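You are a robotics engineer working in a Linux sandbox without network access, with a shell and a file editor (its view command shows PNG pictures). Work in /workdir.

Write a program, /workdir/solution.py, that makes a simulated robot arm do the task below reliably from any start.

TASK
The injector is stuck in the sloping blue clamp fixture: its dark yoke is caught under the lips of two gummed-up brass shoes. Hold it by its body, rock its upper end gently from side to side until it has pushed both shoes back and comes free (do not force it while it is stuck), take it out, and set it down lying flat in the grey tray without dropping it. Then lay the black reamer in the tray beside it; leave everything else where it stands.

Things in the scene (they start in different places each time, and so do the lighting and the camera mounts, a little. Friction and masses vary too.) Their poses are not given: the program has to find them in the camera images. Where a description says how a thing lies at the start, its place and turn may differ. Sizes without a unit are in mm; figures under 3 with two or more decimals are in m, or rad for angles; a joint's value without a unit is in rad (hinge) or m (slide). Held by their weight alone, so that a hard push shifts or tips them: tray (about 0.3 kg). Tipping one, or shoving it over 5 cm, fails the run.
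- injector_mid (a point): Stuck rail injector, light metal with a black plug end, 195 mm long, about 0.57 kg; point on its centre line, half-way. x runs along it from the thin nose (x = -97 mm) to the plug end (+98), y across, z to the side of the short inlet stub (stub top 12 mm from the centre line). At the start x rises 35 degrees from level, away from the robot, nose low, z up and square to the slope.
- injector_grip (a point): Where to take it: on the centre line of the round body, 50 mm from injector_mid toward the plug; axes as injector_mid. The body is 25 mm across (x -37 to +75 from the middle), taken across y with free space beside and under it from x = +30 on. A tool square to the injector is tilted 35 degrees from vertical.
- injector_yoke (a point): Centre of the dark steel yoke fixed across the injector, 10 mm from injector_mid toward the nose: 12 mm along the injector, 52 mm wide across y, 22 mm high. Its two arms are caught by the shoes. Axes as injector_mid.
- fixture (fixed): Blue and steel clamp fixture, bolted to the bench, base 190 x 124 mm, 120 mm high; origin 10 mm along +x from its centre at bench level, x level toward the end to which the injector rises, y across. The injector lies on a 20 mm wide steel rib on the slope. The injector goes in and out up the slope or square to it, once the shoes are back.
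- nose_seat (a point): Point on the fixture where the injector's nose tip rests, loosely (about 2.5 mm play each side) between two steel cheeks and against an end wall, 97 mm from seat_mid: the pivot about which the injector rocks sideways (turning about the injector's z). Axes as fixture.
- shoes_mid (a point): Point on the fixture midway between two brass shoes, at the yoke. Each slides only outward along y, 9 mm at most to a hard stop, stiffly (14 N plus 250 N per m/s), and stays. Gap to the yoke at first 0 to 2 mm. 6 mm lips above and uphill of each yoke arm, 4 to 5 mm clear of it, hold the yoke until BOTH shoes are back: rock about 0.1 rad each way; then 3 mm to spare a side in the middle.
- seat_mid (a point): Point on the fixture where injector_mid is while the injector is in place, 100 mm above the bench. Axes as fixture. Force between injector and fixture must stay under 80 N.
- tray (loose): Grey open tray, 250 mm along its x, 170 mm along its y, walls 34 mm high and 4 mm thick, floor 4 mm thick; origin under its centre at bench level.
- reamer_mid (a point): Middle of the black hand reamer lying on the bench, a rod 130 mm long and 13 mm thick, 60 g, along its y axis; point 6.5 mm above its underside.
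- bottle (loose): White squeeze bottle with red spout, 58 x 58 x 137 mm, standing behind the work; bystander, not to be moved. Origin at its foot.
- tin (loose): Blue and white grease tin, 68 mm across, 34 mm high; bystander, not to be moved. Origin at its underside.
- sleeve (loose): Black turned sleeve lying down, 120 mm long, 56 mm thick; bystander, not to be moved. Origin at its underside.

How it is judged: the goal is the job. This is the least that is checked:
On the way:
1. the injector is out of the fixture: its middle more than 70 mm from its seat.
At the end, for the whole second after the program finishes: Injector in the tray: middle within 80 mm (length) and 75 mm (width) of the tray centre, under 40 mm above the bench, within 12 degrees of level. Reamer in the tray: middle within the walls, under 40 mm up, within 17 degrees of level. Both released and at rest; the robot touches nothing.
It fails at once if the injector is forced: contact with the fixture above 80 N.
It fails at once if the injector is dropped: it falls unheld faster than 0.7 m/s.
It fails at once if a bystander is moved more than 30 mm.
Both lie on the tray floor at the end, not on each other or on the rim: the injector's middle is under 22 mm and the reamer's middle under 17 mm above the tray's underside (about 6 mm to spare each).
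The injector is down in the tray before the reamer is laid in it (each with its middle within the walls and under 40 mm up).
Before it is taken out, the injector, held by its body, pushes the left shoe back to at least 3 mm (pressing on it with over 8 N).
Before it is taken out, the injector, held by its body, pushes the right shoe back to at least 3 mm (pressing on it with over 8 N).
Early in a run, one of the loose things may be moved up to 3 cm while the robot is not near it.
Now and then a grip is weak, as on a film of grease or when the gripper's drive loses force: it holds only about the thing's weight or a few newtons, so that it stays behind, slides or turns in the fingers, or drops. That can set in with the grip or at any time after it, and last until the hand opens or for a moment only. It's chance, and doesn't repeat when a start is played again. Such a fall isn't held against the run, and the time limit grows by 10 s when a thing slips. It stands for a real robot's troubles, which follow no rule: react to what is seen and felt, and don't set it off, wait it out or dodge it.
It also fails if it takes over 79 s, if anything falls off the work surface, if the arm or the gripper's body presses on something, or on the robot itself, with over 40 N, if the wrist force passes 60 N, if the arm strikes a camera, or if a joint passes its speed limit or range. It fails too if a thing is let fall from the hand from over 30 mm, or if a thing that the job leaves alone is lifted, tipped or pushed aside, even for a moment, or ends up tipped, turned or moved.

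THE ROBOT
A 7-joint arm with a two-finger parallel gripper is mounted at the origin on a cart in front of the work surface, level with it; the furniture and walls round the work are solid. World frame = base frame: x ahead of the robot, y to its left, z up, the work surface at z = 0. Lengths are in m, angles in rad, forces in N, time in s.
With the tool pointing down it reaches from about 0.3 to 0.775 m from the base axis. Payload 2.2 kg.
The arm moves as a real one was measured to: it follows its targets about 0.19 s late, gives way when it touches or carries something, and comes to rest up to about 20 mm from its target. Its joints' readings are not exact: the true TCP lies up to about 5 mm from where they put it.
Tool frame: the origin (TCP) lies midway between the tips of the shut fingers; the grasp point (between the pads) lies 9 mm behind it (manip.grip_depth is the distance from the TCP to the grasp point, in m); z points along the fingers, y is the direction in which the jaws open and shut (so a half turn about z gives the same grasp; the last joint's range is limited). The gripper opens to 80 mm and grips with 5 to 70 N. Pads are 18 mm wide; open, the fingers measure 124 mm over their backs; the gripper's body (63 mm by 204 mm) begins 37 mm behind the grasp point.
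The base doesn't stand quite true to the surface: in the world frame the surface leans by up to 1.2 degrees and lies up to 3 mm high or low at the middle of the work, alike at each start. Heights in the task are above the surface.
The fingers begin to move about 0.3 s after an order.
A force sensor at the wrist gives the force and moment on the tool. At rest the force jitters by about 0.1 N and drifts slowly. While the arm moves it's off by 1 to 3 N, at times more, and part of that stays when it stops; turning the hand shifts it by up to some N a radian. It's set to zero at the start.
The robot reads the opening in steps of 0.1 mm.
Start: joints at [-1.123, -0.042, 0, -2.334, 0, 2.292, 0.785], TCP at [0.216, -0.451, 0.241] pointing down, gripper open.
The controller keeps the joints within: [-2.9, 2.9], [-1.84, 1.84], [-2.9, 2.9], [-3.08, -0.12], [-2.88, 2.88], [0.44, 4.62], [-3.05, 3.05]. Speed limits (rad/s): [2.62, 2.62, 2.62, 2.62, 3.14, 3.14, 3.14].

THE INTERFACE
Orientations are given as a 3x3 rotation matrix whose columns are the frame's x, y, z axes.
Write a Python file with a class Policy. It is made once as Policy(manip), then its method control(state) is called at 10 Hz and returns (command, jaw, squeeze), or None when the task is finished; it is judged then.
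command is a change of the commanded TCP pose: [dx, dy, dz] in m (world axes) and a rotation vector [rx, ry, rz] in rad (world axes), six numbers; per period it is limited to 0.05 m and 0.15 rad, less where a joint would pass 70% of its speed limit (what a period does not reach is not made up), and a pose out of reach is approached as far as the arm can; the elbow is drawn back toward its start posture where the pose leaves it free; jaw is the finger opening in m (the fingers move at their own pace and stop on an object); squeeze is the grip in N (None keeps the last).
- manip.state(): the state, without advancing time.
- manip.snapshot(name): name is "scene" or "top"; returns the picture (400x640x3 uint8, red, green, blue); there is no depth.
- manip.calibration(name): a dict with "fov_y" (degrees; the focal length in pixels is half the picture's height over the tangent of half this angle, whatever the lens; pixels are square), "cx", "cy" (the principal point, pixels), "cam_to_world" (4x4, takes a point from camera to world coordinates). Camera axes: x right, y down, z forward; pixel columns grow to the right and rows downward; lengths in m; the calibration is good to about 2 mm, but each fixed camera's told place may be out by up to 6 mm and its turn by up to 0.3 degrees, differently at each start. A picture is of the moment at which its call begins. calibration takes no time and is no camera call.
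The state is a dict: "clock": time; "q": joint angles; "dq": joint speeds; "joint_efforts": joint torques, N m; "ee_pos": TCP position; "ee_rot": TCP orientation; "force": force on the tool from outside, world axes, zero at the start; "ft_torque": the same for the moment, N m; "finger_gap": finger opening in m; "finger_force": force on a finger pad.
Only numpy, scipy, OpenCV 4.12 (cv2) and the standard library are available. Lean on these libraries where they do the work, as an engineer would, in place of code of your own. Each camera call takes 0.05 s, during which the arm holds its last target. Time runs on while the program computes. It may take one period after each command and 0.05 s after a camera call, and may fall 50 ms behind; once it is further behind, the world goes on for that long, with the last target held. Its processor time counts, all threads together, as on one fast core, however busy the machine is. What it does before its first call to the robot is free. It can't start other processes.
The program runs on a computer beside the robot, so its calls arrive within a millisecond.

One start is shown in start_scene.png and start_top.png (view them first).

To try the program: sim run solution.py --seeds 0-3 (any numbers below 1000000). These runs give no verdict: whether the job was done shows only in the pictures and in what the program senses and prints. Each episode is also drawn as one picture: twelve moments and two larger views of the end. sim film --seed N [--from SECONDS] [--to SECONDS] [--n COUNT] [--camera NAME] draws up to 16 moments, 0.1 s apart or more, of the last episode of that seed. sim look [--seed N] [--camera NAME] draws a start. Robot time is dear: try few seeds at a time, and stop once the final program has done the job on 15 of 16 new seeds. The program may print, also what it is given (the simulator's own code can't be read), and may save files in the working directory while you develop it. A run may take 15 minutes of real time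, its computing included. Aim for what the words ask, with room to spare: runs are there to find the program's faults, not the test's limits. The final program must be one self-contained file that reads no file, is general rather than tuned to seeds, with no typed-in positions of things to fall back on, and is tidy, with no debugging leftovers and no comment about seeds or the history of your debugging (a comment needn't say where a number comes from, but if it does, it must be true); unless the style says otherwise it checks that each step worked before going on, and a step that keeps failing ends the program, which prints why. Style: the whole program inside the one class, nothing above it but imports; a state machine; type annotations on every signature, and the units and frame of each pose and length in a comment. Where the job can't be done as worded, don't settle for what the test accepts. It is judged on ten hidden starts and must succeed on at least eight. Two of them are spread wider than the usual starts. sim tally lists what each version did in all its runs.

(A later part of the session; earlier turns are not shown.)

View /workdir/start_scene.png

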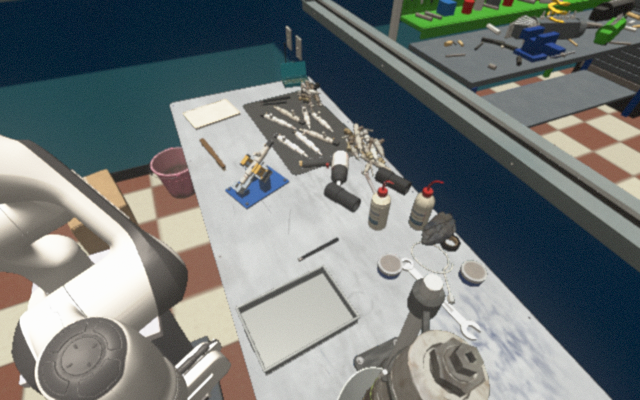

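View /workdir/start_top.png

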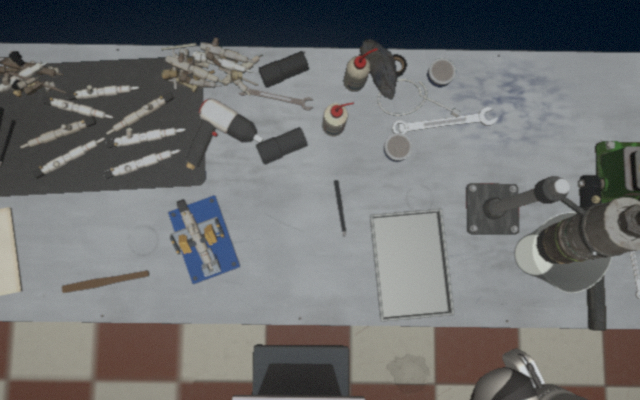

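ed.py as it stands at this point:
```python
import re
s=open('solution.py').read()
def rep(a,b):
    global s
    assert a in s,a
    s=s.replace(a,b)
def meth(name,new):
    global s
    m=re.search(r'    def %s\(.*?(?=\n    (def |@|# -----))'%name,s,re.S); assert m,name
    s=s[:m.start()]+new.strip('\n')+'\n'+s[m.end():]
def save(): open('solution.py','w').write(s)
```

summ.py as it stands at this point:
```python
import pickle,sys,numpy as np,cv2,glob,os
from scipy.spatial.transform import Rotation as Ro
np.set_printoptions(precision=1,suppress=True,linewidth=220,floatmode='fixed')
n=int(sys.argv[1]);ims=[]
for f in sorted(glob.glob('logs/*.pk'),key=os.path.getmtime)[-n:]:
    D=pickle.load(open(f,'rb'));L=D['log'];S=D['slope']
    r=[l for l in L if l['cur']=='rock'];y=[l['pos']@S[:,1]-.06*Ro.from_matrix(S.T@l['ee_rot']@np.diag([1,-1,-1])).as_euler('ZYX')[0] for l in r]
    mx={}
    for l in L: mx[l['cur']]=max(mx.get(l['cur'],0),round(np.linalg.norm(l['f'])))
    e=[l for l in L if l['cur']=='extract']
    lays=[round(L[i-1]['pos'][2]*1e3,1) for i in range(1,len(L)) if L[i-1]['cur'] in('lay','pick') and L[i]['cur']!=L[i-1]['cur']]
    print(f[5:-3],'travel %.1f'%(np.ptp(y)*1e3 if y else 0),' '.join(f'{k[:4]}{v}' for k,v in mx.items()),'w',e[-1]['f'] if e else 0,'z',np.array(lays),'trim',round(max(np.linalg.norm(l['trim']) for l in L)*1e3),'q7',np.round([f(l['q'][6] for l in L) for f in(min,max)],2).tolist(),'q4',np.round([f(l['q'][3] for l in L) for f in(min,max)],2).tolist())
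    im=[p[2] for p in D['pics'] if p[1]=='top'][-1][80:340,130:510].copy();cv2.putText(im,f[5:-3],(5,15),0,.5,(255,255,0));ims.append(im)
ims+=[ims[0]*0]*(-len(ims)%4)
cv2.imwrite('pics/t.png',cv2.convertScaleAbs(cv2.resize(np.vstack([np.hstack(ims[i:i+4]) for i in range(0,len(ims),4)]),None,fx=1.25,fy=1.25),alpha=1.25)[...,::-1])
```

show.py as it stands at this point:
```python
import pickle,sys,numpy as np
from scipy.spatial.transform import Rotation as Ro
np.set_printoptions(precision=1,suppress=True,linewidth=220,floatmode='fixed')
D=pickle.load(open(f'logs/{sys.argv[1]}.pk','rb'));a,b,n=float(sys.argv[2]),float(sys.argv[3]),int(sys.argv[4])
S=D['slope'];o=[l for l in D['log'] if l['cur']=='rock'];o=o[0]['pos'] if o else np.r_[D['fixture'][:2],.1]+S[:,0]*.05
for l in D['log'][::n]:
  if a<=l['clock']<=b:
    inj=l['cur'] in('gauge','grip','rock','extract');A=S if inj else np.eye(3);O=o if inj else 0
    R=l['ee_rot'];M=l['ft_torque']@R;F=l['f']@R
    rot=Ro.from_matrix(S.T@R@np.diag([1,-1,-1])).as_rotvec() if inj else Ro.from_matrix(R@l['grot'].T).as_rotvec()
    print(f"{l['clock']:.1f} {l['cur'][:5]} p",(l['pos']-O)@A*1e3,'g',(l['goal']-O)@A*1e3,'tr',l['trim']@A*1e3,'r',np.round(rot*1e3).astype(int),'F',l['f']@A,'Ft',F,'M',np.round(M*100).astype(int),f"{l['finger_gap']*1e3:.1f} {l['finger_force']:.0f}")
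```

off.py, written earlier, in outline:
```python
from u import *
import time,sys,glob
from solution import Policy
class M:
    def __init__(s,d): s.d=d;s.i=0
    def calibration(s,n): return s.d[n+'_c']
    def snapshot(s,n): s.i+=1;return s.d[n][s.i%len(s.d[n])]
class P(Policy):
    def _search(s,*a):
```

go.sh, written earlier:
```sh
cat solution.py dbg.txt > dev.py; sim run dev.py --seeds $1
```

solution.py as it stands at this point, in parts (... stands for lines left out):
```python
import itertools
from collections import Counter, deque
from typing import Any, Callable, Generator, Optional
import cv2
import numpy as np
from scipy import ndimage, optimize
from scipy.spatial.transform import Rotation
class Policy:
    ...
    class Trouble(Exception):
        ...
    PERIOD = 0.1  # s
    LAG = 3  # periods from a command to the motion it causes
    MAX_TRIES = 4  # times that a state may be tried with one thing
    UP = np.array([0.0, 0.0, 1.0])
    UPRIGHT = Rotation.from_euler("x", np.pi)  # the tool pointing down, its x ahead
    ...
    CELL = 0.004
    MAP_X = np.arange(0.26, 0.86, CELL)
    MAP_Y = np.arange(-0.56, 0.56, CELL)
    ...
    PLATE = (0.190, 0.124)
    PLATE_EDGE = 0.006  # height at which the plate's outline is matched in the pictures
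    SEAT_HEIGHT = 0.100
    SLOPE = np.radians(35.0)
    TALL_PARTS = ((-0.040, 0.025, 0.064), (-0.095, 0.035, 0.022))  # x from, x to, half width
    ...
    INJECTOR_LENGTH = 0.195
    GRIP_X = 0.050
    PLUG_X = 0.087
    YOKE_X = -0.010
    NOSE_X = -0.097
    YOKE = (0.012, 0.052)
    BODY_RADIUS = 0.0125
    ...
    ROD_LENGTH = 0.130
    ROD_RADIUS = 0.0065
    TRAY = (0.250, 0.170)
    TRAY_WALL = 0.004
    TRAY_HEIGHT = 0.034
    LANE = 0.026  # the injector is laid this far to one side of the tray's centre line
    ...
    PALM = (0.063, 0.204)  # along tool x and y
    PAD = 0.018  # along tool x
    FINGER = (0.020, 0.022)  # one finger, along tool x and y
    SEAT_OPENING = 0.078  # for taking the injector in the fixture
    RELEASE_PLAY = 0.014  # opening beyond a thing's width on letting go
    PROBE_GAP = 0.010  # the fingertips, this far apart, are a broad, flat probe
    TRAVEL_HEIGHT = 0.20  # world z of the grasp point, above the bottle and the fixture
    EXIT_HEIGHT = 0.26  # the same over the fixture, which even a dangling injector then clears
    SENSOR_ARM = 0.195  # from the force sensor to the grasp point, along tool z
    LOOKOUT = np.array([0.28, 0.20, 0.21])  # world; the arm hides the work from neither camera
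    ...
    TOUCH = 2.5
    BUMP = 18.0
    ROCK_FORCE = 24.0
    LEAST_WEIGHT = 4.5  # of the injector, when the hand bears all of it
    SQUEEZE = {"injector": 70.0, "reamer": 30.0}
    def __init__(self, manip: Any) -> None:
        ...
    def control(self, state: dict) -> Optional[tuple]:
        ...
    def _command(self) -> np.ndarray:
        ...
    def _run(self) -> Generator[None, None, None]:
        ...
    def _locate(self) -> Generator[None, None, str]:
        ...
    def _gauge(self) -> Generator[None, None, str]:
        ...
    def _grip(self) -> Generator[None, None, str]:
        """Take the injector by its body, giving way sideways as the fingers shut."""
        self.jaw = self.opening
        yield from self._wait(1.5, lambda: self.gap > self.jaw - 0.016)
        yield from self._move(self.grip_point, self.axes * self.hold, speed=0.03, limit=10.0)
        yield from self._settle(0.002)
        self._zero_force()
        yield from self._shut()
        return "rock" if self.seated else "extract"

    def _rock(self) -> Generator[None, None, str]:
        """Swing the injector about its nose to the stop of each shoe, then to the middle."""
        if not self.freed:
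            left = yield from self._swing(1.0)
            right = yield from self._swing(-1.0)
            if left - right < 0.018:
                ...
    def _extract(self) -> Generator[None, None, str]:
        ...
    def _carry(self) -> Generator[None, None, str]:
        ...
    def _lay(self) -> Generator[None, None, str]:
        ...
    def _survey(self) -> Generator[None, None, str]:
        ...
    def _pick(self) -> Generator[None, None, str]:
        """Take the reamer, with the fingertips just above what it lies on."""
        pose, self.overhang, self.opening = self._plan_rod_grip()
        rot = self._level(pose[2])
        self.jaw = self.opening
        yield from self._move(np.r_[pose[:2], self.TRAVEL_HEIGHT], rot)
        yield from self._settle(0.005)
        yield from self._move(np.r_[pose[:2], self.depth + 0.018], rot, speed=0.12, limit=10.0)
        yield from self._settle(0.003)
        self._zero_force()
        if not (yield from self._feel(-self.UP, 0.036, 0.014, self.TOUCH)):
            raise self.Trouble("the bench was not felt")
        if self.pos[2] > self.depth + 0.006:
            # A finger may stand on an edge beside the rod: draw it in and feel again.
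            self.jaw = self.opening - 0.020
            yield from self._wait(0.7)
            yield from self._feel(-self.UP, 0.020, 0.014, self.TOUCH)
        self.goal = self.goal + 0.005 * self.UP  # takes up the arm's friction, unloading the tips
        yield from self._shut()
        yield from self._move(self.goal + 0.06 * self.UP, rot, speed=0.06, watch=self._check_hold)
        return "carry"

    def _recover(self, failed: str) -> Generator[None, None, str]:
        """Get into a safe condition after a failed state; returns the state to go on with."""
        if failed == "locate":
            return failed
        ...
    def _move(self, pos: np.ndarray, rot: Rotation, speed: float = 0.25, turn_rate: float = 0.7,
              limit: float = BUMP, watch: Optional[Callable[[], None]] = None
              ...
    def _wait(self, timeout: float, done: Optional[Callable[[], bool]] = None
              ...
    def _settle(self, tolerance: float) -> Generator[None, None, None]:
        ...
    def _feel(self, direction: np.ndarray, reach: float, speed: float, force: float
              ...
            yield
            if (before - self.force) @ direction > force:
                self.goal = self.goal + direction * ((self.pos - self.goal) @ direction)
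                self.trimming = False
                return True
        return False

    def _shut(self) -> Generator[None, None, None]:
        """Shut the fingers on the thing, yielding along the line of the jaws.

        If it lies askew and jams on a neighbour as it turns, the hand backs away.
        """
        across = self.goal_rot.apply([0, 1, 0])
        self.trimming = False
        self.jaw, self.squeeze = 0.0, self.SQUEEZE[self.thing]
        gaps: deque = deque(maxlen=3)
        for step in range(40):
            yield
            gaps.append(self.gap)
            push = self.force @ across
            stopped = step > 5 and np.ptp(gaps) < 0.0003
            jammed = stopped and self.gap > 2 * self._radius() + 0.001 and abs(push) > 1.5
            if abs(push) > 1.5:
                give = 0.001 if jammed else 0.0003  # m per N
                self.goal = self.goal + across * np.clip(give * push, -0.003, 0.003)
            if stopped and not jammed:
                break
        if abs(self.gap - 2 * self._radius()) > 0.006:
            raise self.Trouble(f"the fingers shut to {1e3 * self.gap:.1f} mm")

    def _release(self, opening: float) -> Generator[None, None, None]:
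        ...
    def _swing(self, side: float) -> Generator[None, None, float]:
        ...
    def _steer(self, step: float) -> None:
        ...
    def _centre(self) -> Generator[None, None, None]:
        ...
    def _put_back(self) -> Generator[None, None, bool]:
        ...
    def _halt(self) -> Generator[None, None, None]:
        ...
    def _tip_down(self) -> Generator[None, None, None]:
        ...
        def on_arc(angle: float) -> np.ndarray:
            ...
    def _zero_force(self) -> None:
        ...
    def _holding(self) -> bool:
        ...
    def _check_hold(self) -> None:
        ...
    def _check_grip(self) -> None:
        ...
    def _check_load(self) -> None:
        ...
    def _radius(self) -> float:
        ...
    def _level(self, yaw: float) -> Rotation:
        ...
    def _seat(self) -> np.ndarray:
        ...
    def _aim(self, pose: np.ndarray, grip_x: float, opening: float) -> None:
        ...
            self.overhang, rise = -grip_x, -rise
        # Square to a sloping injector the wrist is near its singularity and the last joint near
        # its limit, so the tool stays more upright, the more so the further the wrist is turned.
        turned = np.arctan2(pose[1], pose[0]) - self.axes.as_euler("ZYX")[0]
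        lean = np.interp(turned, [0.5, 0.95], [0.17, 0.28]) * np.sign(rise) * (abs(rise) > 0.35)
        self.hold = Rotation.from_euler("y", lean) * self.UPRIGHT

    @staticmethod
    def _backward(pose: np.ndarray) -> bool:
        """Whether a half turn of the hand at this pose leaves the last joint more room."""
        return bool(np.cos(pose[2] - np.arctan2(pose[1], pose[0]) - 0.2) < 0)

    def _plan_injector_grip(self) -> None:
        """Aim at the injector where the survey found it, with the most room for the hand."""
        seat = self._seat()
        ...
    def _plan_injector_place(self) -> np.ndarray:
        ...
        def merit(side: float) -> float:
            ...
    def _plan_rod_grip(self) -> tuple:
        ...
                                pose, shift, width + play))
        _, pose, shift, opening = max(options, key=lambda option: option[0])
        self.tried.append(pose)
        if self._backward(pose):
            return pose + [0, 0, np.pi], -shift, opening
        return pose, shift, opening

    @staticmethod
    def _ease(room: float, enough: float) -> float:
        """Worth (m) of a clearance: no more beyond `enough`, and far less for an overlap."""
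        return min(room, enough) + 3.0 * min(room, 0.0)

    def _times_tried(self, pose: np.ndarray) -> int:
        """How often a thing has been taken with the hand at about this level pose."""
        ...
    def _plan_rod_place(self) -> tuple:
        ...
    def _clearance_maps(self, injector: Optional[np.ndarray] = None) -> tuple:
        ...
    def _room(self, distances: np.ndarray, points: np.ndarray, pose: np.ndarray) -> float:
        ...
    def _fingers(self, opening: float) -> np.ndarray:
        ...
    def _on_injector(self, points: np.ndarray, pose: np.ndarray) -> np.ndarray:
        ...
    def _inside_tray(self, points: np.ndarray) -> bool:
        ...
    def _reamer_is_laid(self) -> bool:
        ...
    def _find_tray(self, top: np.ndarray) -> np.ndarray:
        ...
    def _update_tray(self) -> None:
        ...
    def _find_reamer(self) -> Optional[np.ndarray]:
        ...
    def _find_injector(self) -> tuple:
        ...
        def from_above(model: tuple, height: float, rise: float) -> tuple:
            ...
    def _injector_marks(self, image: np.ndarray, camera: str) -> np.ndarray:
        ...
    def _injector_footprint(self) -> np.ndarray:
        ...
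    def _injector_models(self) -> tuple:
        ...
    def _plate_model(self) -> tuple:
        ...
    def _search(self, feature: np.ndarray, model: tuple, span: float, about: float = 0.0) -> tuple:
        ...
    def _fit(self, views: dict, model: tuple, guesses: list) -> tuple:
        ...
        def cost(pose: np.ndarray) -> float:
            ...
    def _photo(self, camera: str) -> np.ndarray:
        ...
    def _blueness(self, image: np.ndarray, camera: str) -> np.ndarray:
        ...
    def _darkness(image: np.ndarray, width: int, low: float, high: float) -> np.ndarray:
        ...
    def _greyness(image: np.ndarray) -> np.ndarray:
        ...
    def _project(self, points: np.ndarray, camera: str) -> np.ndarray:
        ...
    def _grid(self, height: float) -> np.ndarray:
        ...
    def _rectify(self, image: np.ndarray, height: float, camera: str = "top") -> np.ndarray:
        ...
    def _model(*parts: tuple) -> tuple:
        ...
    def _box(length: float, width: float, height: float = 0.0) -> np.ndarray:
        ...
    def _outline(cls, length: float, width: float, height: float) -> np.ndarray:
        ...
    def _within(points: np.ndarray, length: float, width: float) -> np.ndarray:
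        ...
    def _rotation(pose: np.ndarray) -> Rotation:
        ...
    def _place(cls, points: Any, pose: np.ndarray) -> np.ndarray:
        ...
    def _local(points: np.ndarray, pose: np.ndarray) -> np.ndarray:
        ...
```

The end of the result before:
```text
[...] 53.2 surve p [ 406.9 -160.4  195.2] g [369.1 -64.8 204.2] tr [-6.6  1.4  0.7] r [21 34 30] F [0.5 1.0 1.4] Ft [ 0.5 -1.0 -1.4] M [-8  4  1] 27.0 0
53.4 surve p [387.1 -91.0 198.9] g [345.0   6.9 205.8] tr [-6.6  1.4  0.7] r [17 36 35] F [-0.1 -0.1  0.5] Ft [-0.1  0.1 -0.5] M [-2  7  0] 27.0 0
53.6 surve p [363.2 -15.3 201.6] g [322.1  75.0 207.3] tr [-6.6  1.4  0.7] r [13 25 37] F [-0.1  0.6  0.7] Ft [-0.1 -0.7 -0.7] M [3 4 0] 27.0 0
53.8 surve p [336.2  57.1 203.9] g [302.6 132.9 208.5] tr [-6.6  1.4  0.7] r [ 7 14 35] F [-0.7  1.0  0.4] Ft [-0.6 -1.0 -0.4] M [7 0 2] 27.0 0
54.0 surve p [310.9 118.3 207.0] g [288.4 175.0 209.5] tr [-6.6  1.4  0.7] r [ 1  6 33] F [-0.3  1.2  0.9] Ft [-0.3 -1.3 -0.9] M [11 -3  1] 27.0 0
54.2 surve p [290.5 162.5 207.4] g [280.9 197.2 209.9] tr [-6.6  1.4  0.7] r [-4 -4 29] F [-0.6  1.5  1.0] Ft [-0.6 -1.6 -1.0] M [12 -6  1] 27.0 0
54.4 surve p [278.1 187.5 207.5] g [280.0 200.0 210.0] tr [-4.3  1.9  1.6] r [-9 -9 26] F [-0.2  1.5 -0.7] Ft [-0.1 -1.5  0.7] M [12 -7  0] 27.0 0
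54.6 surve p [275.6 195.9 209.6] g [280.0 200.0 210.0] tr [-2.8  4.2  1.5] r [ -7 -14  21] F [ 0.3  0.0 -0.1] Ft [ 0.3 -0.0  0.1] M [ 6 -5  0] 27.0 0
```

```bash
cd /workdir && python3 - <<'E'
from ed import *
meth('_shut','''
    def _shut(self) -> Generator[None, None, None]:
        """Shut the fingers on the thing, yielding along the line of the jaws."""
        across = self.goal_rot.apply([0, 1, 0])
        self.trimming = False
        self.jaw, self.squeeze = 0.0, self.SQUEEZE[self.thing]
        gaps: deque = deque(maxlen=3)
        for step in range(30):
            yield
            push = self.force @ across
            if abs(push) > 1.5:
                self.goal = self.goal + across * np.clip(0.0003 * push, -0.002, 0.002)
            gaps.append(self.gap)
            if step > 5 and np.ptp(gaps) < 0.0003:
                break
        if abs(self.gap - 2 * self._radius()) > 0.006:
            raise self.Trouble(f"the fingers shut to {1e3 * self.gap:.1f} mm")
''')
rep("""        yield from self._shut()
        yield from self._move(self.goal + 0.06""","""        yield from self._shut()
        for _ in range(15):
            # Turned square by the jaws, the rod may press on a neighbour: back away from it.
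            push = self.force * [1, 1, 0]
            if np.linalg.norm(push) < 2.0:
                break
            self.goal = self.goal + 0.004 * push / np.linalg.norm(push)
            yield
        yield from self._move(self.goal + 0.06""")
save()
E
sh go.sh 17; python3 summ.py 1; python3 show.py 4413989 41 45 2 | cut -c1-170
```

```text
seed 17: ran (55.6 s, 0.9 s of it while the program computed)
  peaks (forces smoothed over 0.04 s; joint_speed as a share of its limit): {'wrist_N': 22.16, 'joint_speed': 0.5}
  printed:
    tag 4413989
    The injector and the reamer lie in the tray.
    locate@0.0 <506,152,-3:0.51> <502,-222,3:0.84> [549.9 149.3 128.7] gauge@0.1 [552.1 149.2 125.6] grip@8.7 rock@13.2 [552.  147.8 125.6] extract@20.3 <502,-223,3:0.84> carry@22.5 lay@25.8 survey@31.6 <502,-223,3:0.83> <537,36,23:0.92> <499,-193,3:0.90> INJ[ 499. -193.    3.   16.    0.]True pick@34.7 carry@43.2 lay@45.7 survey@50.8 <504,-224,4:0.84> <478,-254,3:0.94> <500,-194,3:0.91> INJ[ 500. -194.    3.   16.    0.]True
seed 17 drawn, picture: /workdir/pics/film_72_17.png
1 run
4413989 travel 23.5 loca0 gaug4 grip1 rock22 extr7 carr8 lay11 surv3 pick10 w [-0.3  0.0 -5.3] z [25.5 57.6 12.4] trim 16 q7 [-0.24, 1.9] q4 [-2.88, -1.91]
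41.0 pick p [500.0  20.9   8.9] g [498.2  21.4  13.4] tr [ 4.2  0.6 -2.1] r [ 3 -2 -1] F [-0.3  0.1  0.3] Ft [-0.0 -0.3 -0.3] M [ 4 -2  1] 57.5 0
41.2 pick p [499.9  21.6   8.9] g [498.2  21.4  13.4] tr [ 4.2  0.6 -2.1] r [ 4 -1  0] F [ 0.2 -0.0  0.1] Ft [ 0.1  0.2 -0.1] M [0 0 2] 37.5 0
41.4 pick p [500.0  21.3   8.9] g [498.6  21.1  13.4] tr [ 4.2  0.6 -2.1] r [ 4 -2 -1] F [ 0.5 -2.4 -0.5] Ft [-1.8  1.6  0.5] M [-36 -51  29] 18.9 23
41.6 pick p [500.3  16.0   9.0] g [499.5  20.6  13.4] tr [ 4.2  0.6 -2.1] r [  4  -2 -11] F [ 0.6 -2.8 -0.1] Ft [-2.1  2.0  0.1] M [-39 -51  25] 16.9 23
41.8 pick p [500.8  14.7   9.2] g [499.5  20.6  13.4] tr [ 4.2  0.6 -2.1] r [  4  -3 -14] F [ 0.1 -2.4 -0.3] Ft [-2.0  1.3  0.3] M [-30 -55  24] 16.5 23
42.0 pick p [500.8  14.7   9.2] g [499.8  12.6  13.4] tr [ 4.2  0.6 -2.1] r [  4  -3 -14] F [ 0.2 -2.3 -0.4] Ft [-1.9  1.4  0.4] M [-29 -50  23] 16.5 23
42.2 pick p [501.2  11.7   9.4] g [499.8  12.6  18.2] tr [ 4.2  0.6 -2.1] r [  4  -3 -18] F [ 1.0 -2.0 -0.4] Ft [-1.2  1.9  0.4] M [-27 -38  21] 15.5 23
42.4 pick p [502.2   7.1   9.8] g [499.8  12.6  31.0] tr [ 3.2  2.8 -0.2] r [  4  -5 -21] F [ 0.5 -2.0 -0.5] Ft [-1.5  1.5  0.4] M [-27 -43  18] 14.0 25
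42.6 pick p [504.6   6.5  13.5] g [499.8  12.6  47.7] tr [2.4 4.2 2.0] r [  3 -12 -19] F [-1.0 -3.7 -1.3] Ft [-3.7  1.1  1.3] M [-27 -98  22] 13.7 26
42.8 pick p [509.0   8.1  28.2] g [499.8  12.6  63.1] tr [2.4 4.2 2.0] r [  4 -16 -12] F [ 0.1 -0.8 -0.7] Ft [-0.6  0.5  0.7] M [  0 -10   3] 10.8 30
43.0 pick p [512.1  16.0  49.2] g [499.8  12.6  72.2] tr [-2.6  2.8  4.7] r [ 11 -21   0] F [1.0 0.4 0.1] Ft [ 0.8  0.7 -0.1] M [ 6 -2  1] 10.8 30
43.2 carry p [510.1  16.5  64.0] g [499.8  12.6  79.7] tr [-6.5  1.2  6.1] r [ 12 -20   2] F [-0.2 -0.4 -0.5] Ft [-0.4 -0.0  0.5] M [ 3 -6  1] 10.8 30
43.4 carry p [503.6  16.4  72.7] g [499.8  12.6 122.6] tr [-7.7  0.3  7.0] r [ 10 -12   6] F [-0.2  0.5 -0.8] Ft [ 0.3 -0.5  0.8] M [ 5 -6  0] 10.8 30
43.6 carry p [501.9  14.8  93.9] g [499.8  12.6 176.2] tr [-7.7  0.3  7.0] r [8 1 8] F [ 0.5 -1.1 -5.7] Ft [-0.8  1.0  5.7] M [-57 -24  22] 10.8 30
43.8 carry p [502.6  13.3 144.6] g [499.8  12.6 200.0] tr [-7.7  0.3  7.0] r [8 6 8] F [-0.3 -0.2 -0.6] Ft [-0.3 -0.2  0.6] M [-1 -6  3] 10.8 30
44.0 carry p [500.0  13.7 196.1] g [497.1  -0.8 200.0] tr [-7.7 -0.2  6.0] r [10 -7 57] F [-1.5 -0.1  0.8] Ft [-0.9 -1.3 -0.8] M [ 6 -5  2] 10.8 30
44.2 carry p [497.9   9.7 208.8] g [489.3 -38.4 200.0] tr [-7.7 -0.2  6.0] r [ 10 -14 181] F [0.2 1.0 0.7] Ft [ 1.0 -0.3 -0.7] M [7 7 0] 10.8 30
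44.4 carry p [491.1 -19.1 202.9] g [478.2 -92.7 200.0] tr [-7.7 -0.2  6.0] r [  9   0 281] F [ 0.1  1.3 -1.3] Ft [ 1.1 -0.7  1.3] M [7 4 0] 10.8 30
44.6 carry p [482.8 -71.7 199.9] g [ 465.7 -153.0  200.0] tr [-7.7 -0.2  6.0] r [  8   7 327] F [-0.7  2.2 -1.6] Ft [ 1.1 -2.1  1.6] M [2 0 0] 10.8 30
44.8 carry p [ 469.1 -133.5  199.7] g [ 454.6 -207.3  200.0] tr [-7.7 -0.2  6.0] r [  6   8 314] F [ 0.4 -1.4 -2.5] Ft [-0.4  1.4  2.5] M [-3 -4  1] 10.8 30
```

```bash
cd /workdir && python3 - <<'E'
from ed import *
rep("""        for _ in range(15):
            # Turned square by the jaws, the rod may press on a neighbour: back away from it.
            push = self.force * [1, 1, 0]
            if np.linalg.norm(push) < 2.0:
                break
            self.goal = self.goal + 0.004 * push / np.linalg.norm(push)
            yield
""","""        slide = self._plan_rod_slide(pose)
        if slide.any():
            yield from self._move(self.goal + slide, rot, speed=0.05, watch=self._check_hold)
""")
rep("""    @staticmethod
    def _ease(""","""    def _plan_rod_slide(self, pose: np.ndarray) -> np.ndarray:
        \"\"\"Level shift (m, world) that draws the rod, taken at this hand pose, clear for lifting.\"\"\"
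        tall, low = self._clearance_maps(self.injector)
        palm = self._outline(*self.PALM, 0.0)
        rod = self._box(self.ROD_LENGTH, 2 * self.ROD_RADIUS) - [self.overhang, 0, 0]

        def merit(slide: np.ndarray) -> float:
            return (min(self._room(low, rod, pose + slide), 0.016)
                    + min(self._room(tall, palm, pose + slide), 0.014)
                    - 0.3 * np.linalg.norm(slide))

        steps = 0.01 * np.arange(-4, 5)
        return max((np.array([dx, dy, 0.0]) for dx in steps for dy in steps), key=merit)

    @staticmethod
    def _ease(""")
save()
E
cat > off5.py <<'E'
from off import *
for k in range(36):
    d=load(k);p=P(M(d));p.sc=[];list(p._locate());p.reamer=p._find_reamer();p.injector=np.r_[p.tray,0,0];pose,p.overhang,op=p._plan_rod_grip();t=time.process_time();s=p._plan_rod_slide(pose)
    if s.any():print(k,p.overhang,round(np.degrees(pose[2]-p.reamer[2])),s,time.process_time()-t)
E
OMP_NUM_THREADS=1 python3 off5.py; sh go.sh 17; python3 summ.py 1; python3 show.py 4413989 41 46 2 | cut -c1-170
```

```text
5 0.040000000000000015 -36 [-0.01 -0.01  0.  ] 0.07860249000000152
10 0.010000000000000009 36 [ 0.   -0.01  0.  ] 0.08169953499999849
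27 -0.04 24 [ 0.   -0.01  0.  ] 0.07700635399999811
seed 17: ran (56.26 s, 0.86 s of it while the program computed)
  peaks (forces smoothed over 0.04 s; joint_speed as a share of its limit): {'wrist_N': 22.29, 'joint_speed': 0.5}
  printed:
    tag 4413989
    The injector and the reamer lie in the tray.
    locate@0.0 <506,152,-3:0.51> <502,-222,3:0.84> [549.9 149.3 128.7] gauge@0.1 [552.1 149.2 125.6] grip@8.6 rock@13.1 [552.1 148.7 125.6] extract@20.4 <502,-222,3:0.84> carry@22.6 lay@25.9 survey@31.7 <502,-222,3:0.84> <537,37,23:0.93> <499,-193,4:0.91> INJ[ 499. -193.    4.   16.    0.]True pick@34.8 carry@44.0 lay@46.6 survey@51.5 <502,-222,3:0.84> <466,-252,2:0.94> <499,-193,4:0.90> INJ[ 499. -193.    4.   16.    0.]True
seed 17 drawn, picture: /workdir/pics/film_73_17.png
1 run
4413989 travel 21.8 loca0 gaug4 grip2 rock22 extr7 carr7 lay6 surv3 pick10 w [ 0.2  0.2 -5.5] z [25.4 62.4 15.5] trim 15 q7 [-0.3, 1.9] q4 [-2.88, -1.91]
41.2 pick p [500.1  21.9   8.9] g [498.3  22.4  13.4] tr [ 4.2  0.6 -2.1] r [ 3 -1 -1] F [0.1 0.2 0.1] Ft [ 0.2 -0.0 -0.1] M [ 4 -1  1] 57.5 0
41.4 pick p [500.1  22.6   8.9] g [498.3  22.4  13.4] tr [ 4.2  0.6 -2.1] r [ 4 -1  0] F [-0.1  0.1  0.1] Ft [-0.0 -0.1 -0.1] M [ 5 -2  2] 37.5 0
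41.6 pick p [500.1  22.2   8.9] g [498.7  22.1  13.4] tr [ 4.2  0.6 -2.1] r [ 4 -2 -1] F [ 0.4 -2.5 -0.4] Ft [-1.9  1.6  0.4] M [-36 -48  28] 19.0 23
41.8 pick p [500.4  17.0   9.0] g [499.6  21.6  13.4] tr [ 4.2  0.6 -2.1] r [  4  -2 -11] F [ 0.8 -2.4 -0.5] Ft [-1.6  1.9  0.5] M [-36 -45  25] 17.0 23
42.0 pick p [500.9  15.7   9.2] g [500.0  21.3  13.4] tr [ 4.2  0.6 -2.1] r [  4  -2 -14] F [ 0.1 -2.5 -0.8] Ft [-2.1  1.4  0.8] M [-29 -52  24] 16.5 23
42.2 pick p [500.9  15.7   9.2] g [500.0  15.5  13.4] tr [ 4.2  0.6 -2.1] r [  4  -2 -14] F [ 0.2 -2.5 -0.5] Ft [-2.0  1.5  0.5] M [-29 -54  23] 16.5 23
42.4 pick p [501.3  14.0   9.4] g [500.0   1.3  13.4] tr [ 3.6  2.9 -0.5] r [  4  -3 -17] F [ 0.5 -2.3 -0.6] Ft [-1.7  1.6  0.6] M [-31 -41  24] 16.0 23
42.6 pick p [501.8   4.1   9.5] g [500.0 -12.8  13.4] tr [2.9 4.7 1.0] r [  4  -4 -17] F [ 1.0 -0.5 -0.1] Ft [0.1 1.1 0.1] M [-30 -42  23] 12.9 26
42.8 pick p [501.8  -6.8   9.5] g [500.0 -18.7  13.4] tr [2.1 5.1 2.9] r [ 4 -4 -7] F [-0.2  0.0 -0.4] Ft [-0.1 -0.2  0.4] M [ 3 -4  0] 11.0 29
43.0 pick p [501.6 -12.9   9.5] g [500.0 -18.7  18.2] tr [1.4 2.8 4.6] r [ 4 -4  0] F [-0.0 -0.2 -0.4] Ft [-0.2  0.1  0.4] M [ 3 -5  1] 11.0 29
43.2 pick p [502.7 -15.2  11.2] g [500.0 -18.7  31.0] tr [0.2 1.3 6.1] r [ 4 -7  1] F [ 0.0  0.1 -0.5] Ft [ 0.1 -0.0  0.5] M [ 5 -6  1] 11.0 29
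43.4 pick p [506.6 -16.0  19.7] g [500.0 -18.7  47.7] tr [-1.2  0.7  6.9] r [  3 -17   1] F [-0.1 -0.1 -0.4] Ft [-0.1 -0.1  0.4] M [ 5 -5  1] 11.0 29
43.6 pick p [508.5 -16.8  36.0] g [500.0 -18.7  63.1] tr [-1.2  0.7  6.9] r [  4 -15   1] F [-0.1 -0.0 -1.3] Ft [-0.1 -0.1  1.3] M [ 4 -4  1] 11.0 29
43.8 pick p [508.8 -16.8  54.5] g [500.0 -18.7  72.2] tr [-4.7 -0.1  7.5] r [  5 -15   2] F [-0.2  0.5 -0.2] Ft [ 0.3 -0.5  0.2] M [ 4 -4  1] 11.0 29
44.0 carry p [507.1 -16.7  68.3] g [500.0 -18.7  79.7] tr [-7.3 -0.9  7.5] r [  5 -15   3] F [ 0.0 -0.0  0.8] Ft [ 0.0  0.1 -0.8] M [ 4 -3  2] 11.0 29
44.2 carry p [502.2 -17.4  75.0] g [500.0 -18.7 122.6] tr [-8.0 -1.2  7.5] r [ 5 -9  4] F [ 0.3  0.3 -1.0] Ft [0.4 0.1 1.0] M [ 5 -6  0] 11.0 29
44.4 carry p [500.9 -17.7  95.1] g [500.0 -18.7 176.2] tr [-8.0 -1.2  7.5] r [5 4 5] F [-1.0  0.1 -2.0] Ft [-0.4 -0.9  2.0] M [ 3 -6  1] 11.0 29
44.6 carry p [501.3 -17.4 146.6] g [500.0 -18.7 200.0] tr [-8.0 -1.2  7.5] r [8 8 7] F [-0.0  0.4 -1.4] Ft [ 0.3 -0.2  1.4] M [-1 -3  1] 11.0 29
44.8 carry p [499.3 -17.0 196.7] g [496.8 -30.5 200.0] tr [-7.7 -1.9  6.3] r [ 9 -5 56] F [0.9 0.6 0.9] Ft [ 1.0  0.5 -0.9] M [ 5 -4 -1] 11.0 29
45.0 carry p [497.5 -22.3 209.0] g [487.6 -63.7 200.0] tr [-7.7 -1.9  6.3] r [  8 -12 180] F [1.5 1.3 0.7] Ft [ 1.9  0.6 -0.7] M [ 0  8 -1] 11.0 29
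45.2 carry p [489.8 -48.8 203.7] g [ 474.4 -111.7  200.0] tr [-7.7 -1.9  6.3] r [  9   0 282] F [-0.2  0.7 -1.1] Ft [ 0.4 -0.5  1.1] M [ 7  2 -1] 11.0 29
45.4 carry p [479.5 -94.9 200.6] g [ 459.8 -164.9  200.0] tr [-7.7 -1.9  6.3] r [  8   8 329] F [ 1.2 -0.6 -1.9] Ft [0.4 1.3 1.9] M [0 0 0] 11.0 29
45.6 carry p [ 464.6 -149.6  200.1] g [ 446.5 -212.8  200.0] tr [-7.7 -1.9  6.3] r [  7   9 316] F [ 1.9 -0.5 -1.2] Ft [1.3 1.5 1.2] M [-3 -3  1] 11.0 29
45.8 carry p [ 445.3 -200.0  200.2] g [ 437.4 -246.0  200.0] tr [-7.7 -1.9  6.3] r [  7   9 247] F [-0.6 -0.7 -0.3] Ft [-0.8  0.4  0.4] M [-5 -7  2] 11.0 29
46.0 carry p [ 429.4 -237.3  202.5] g [ 434.1 -257.9  200.0] tr [-7.7 -1.9  6.3] r [  4   4 136] F [ 0.1 -1.0 -1.3] Ft [-0.1  1.0  1.3] M [ -8 -10   2] 11.0 29
```

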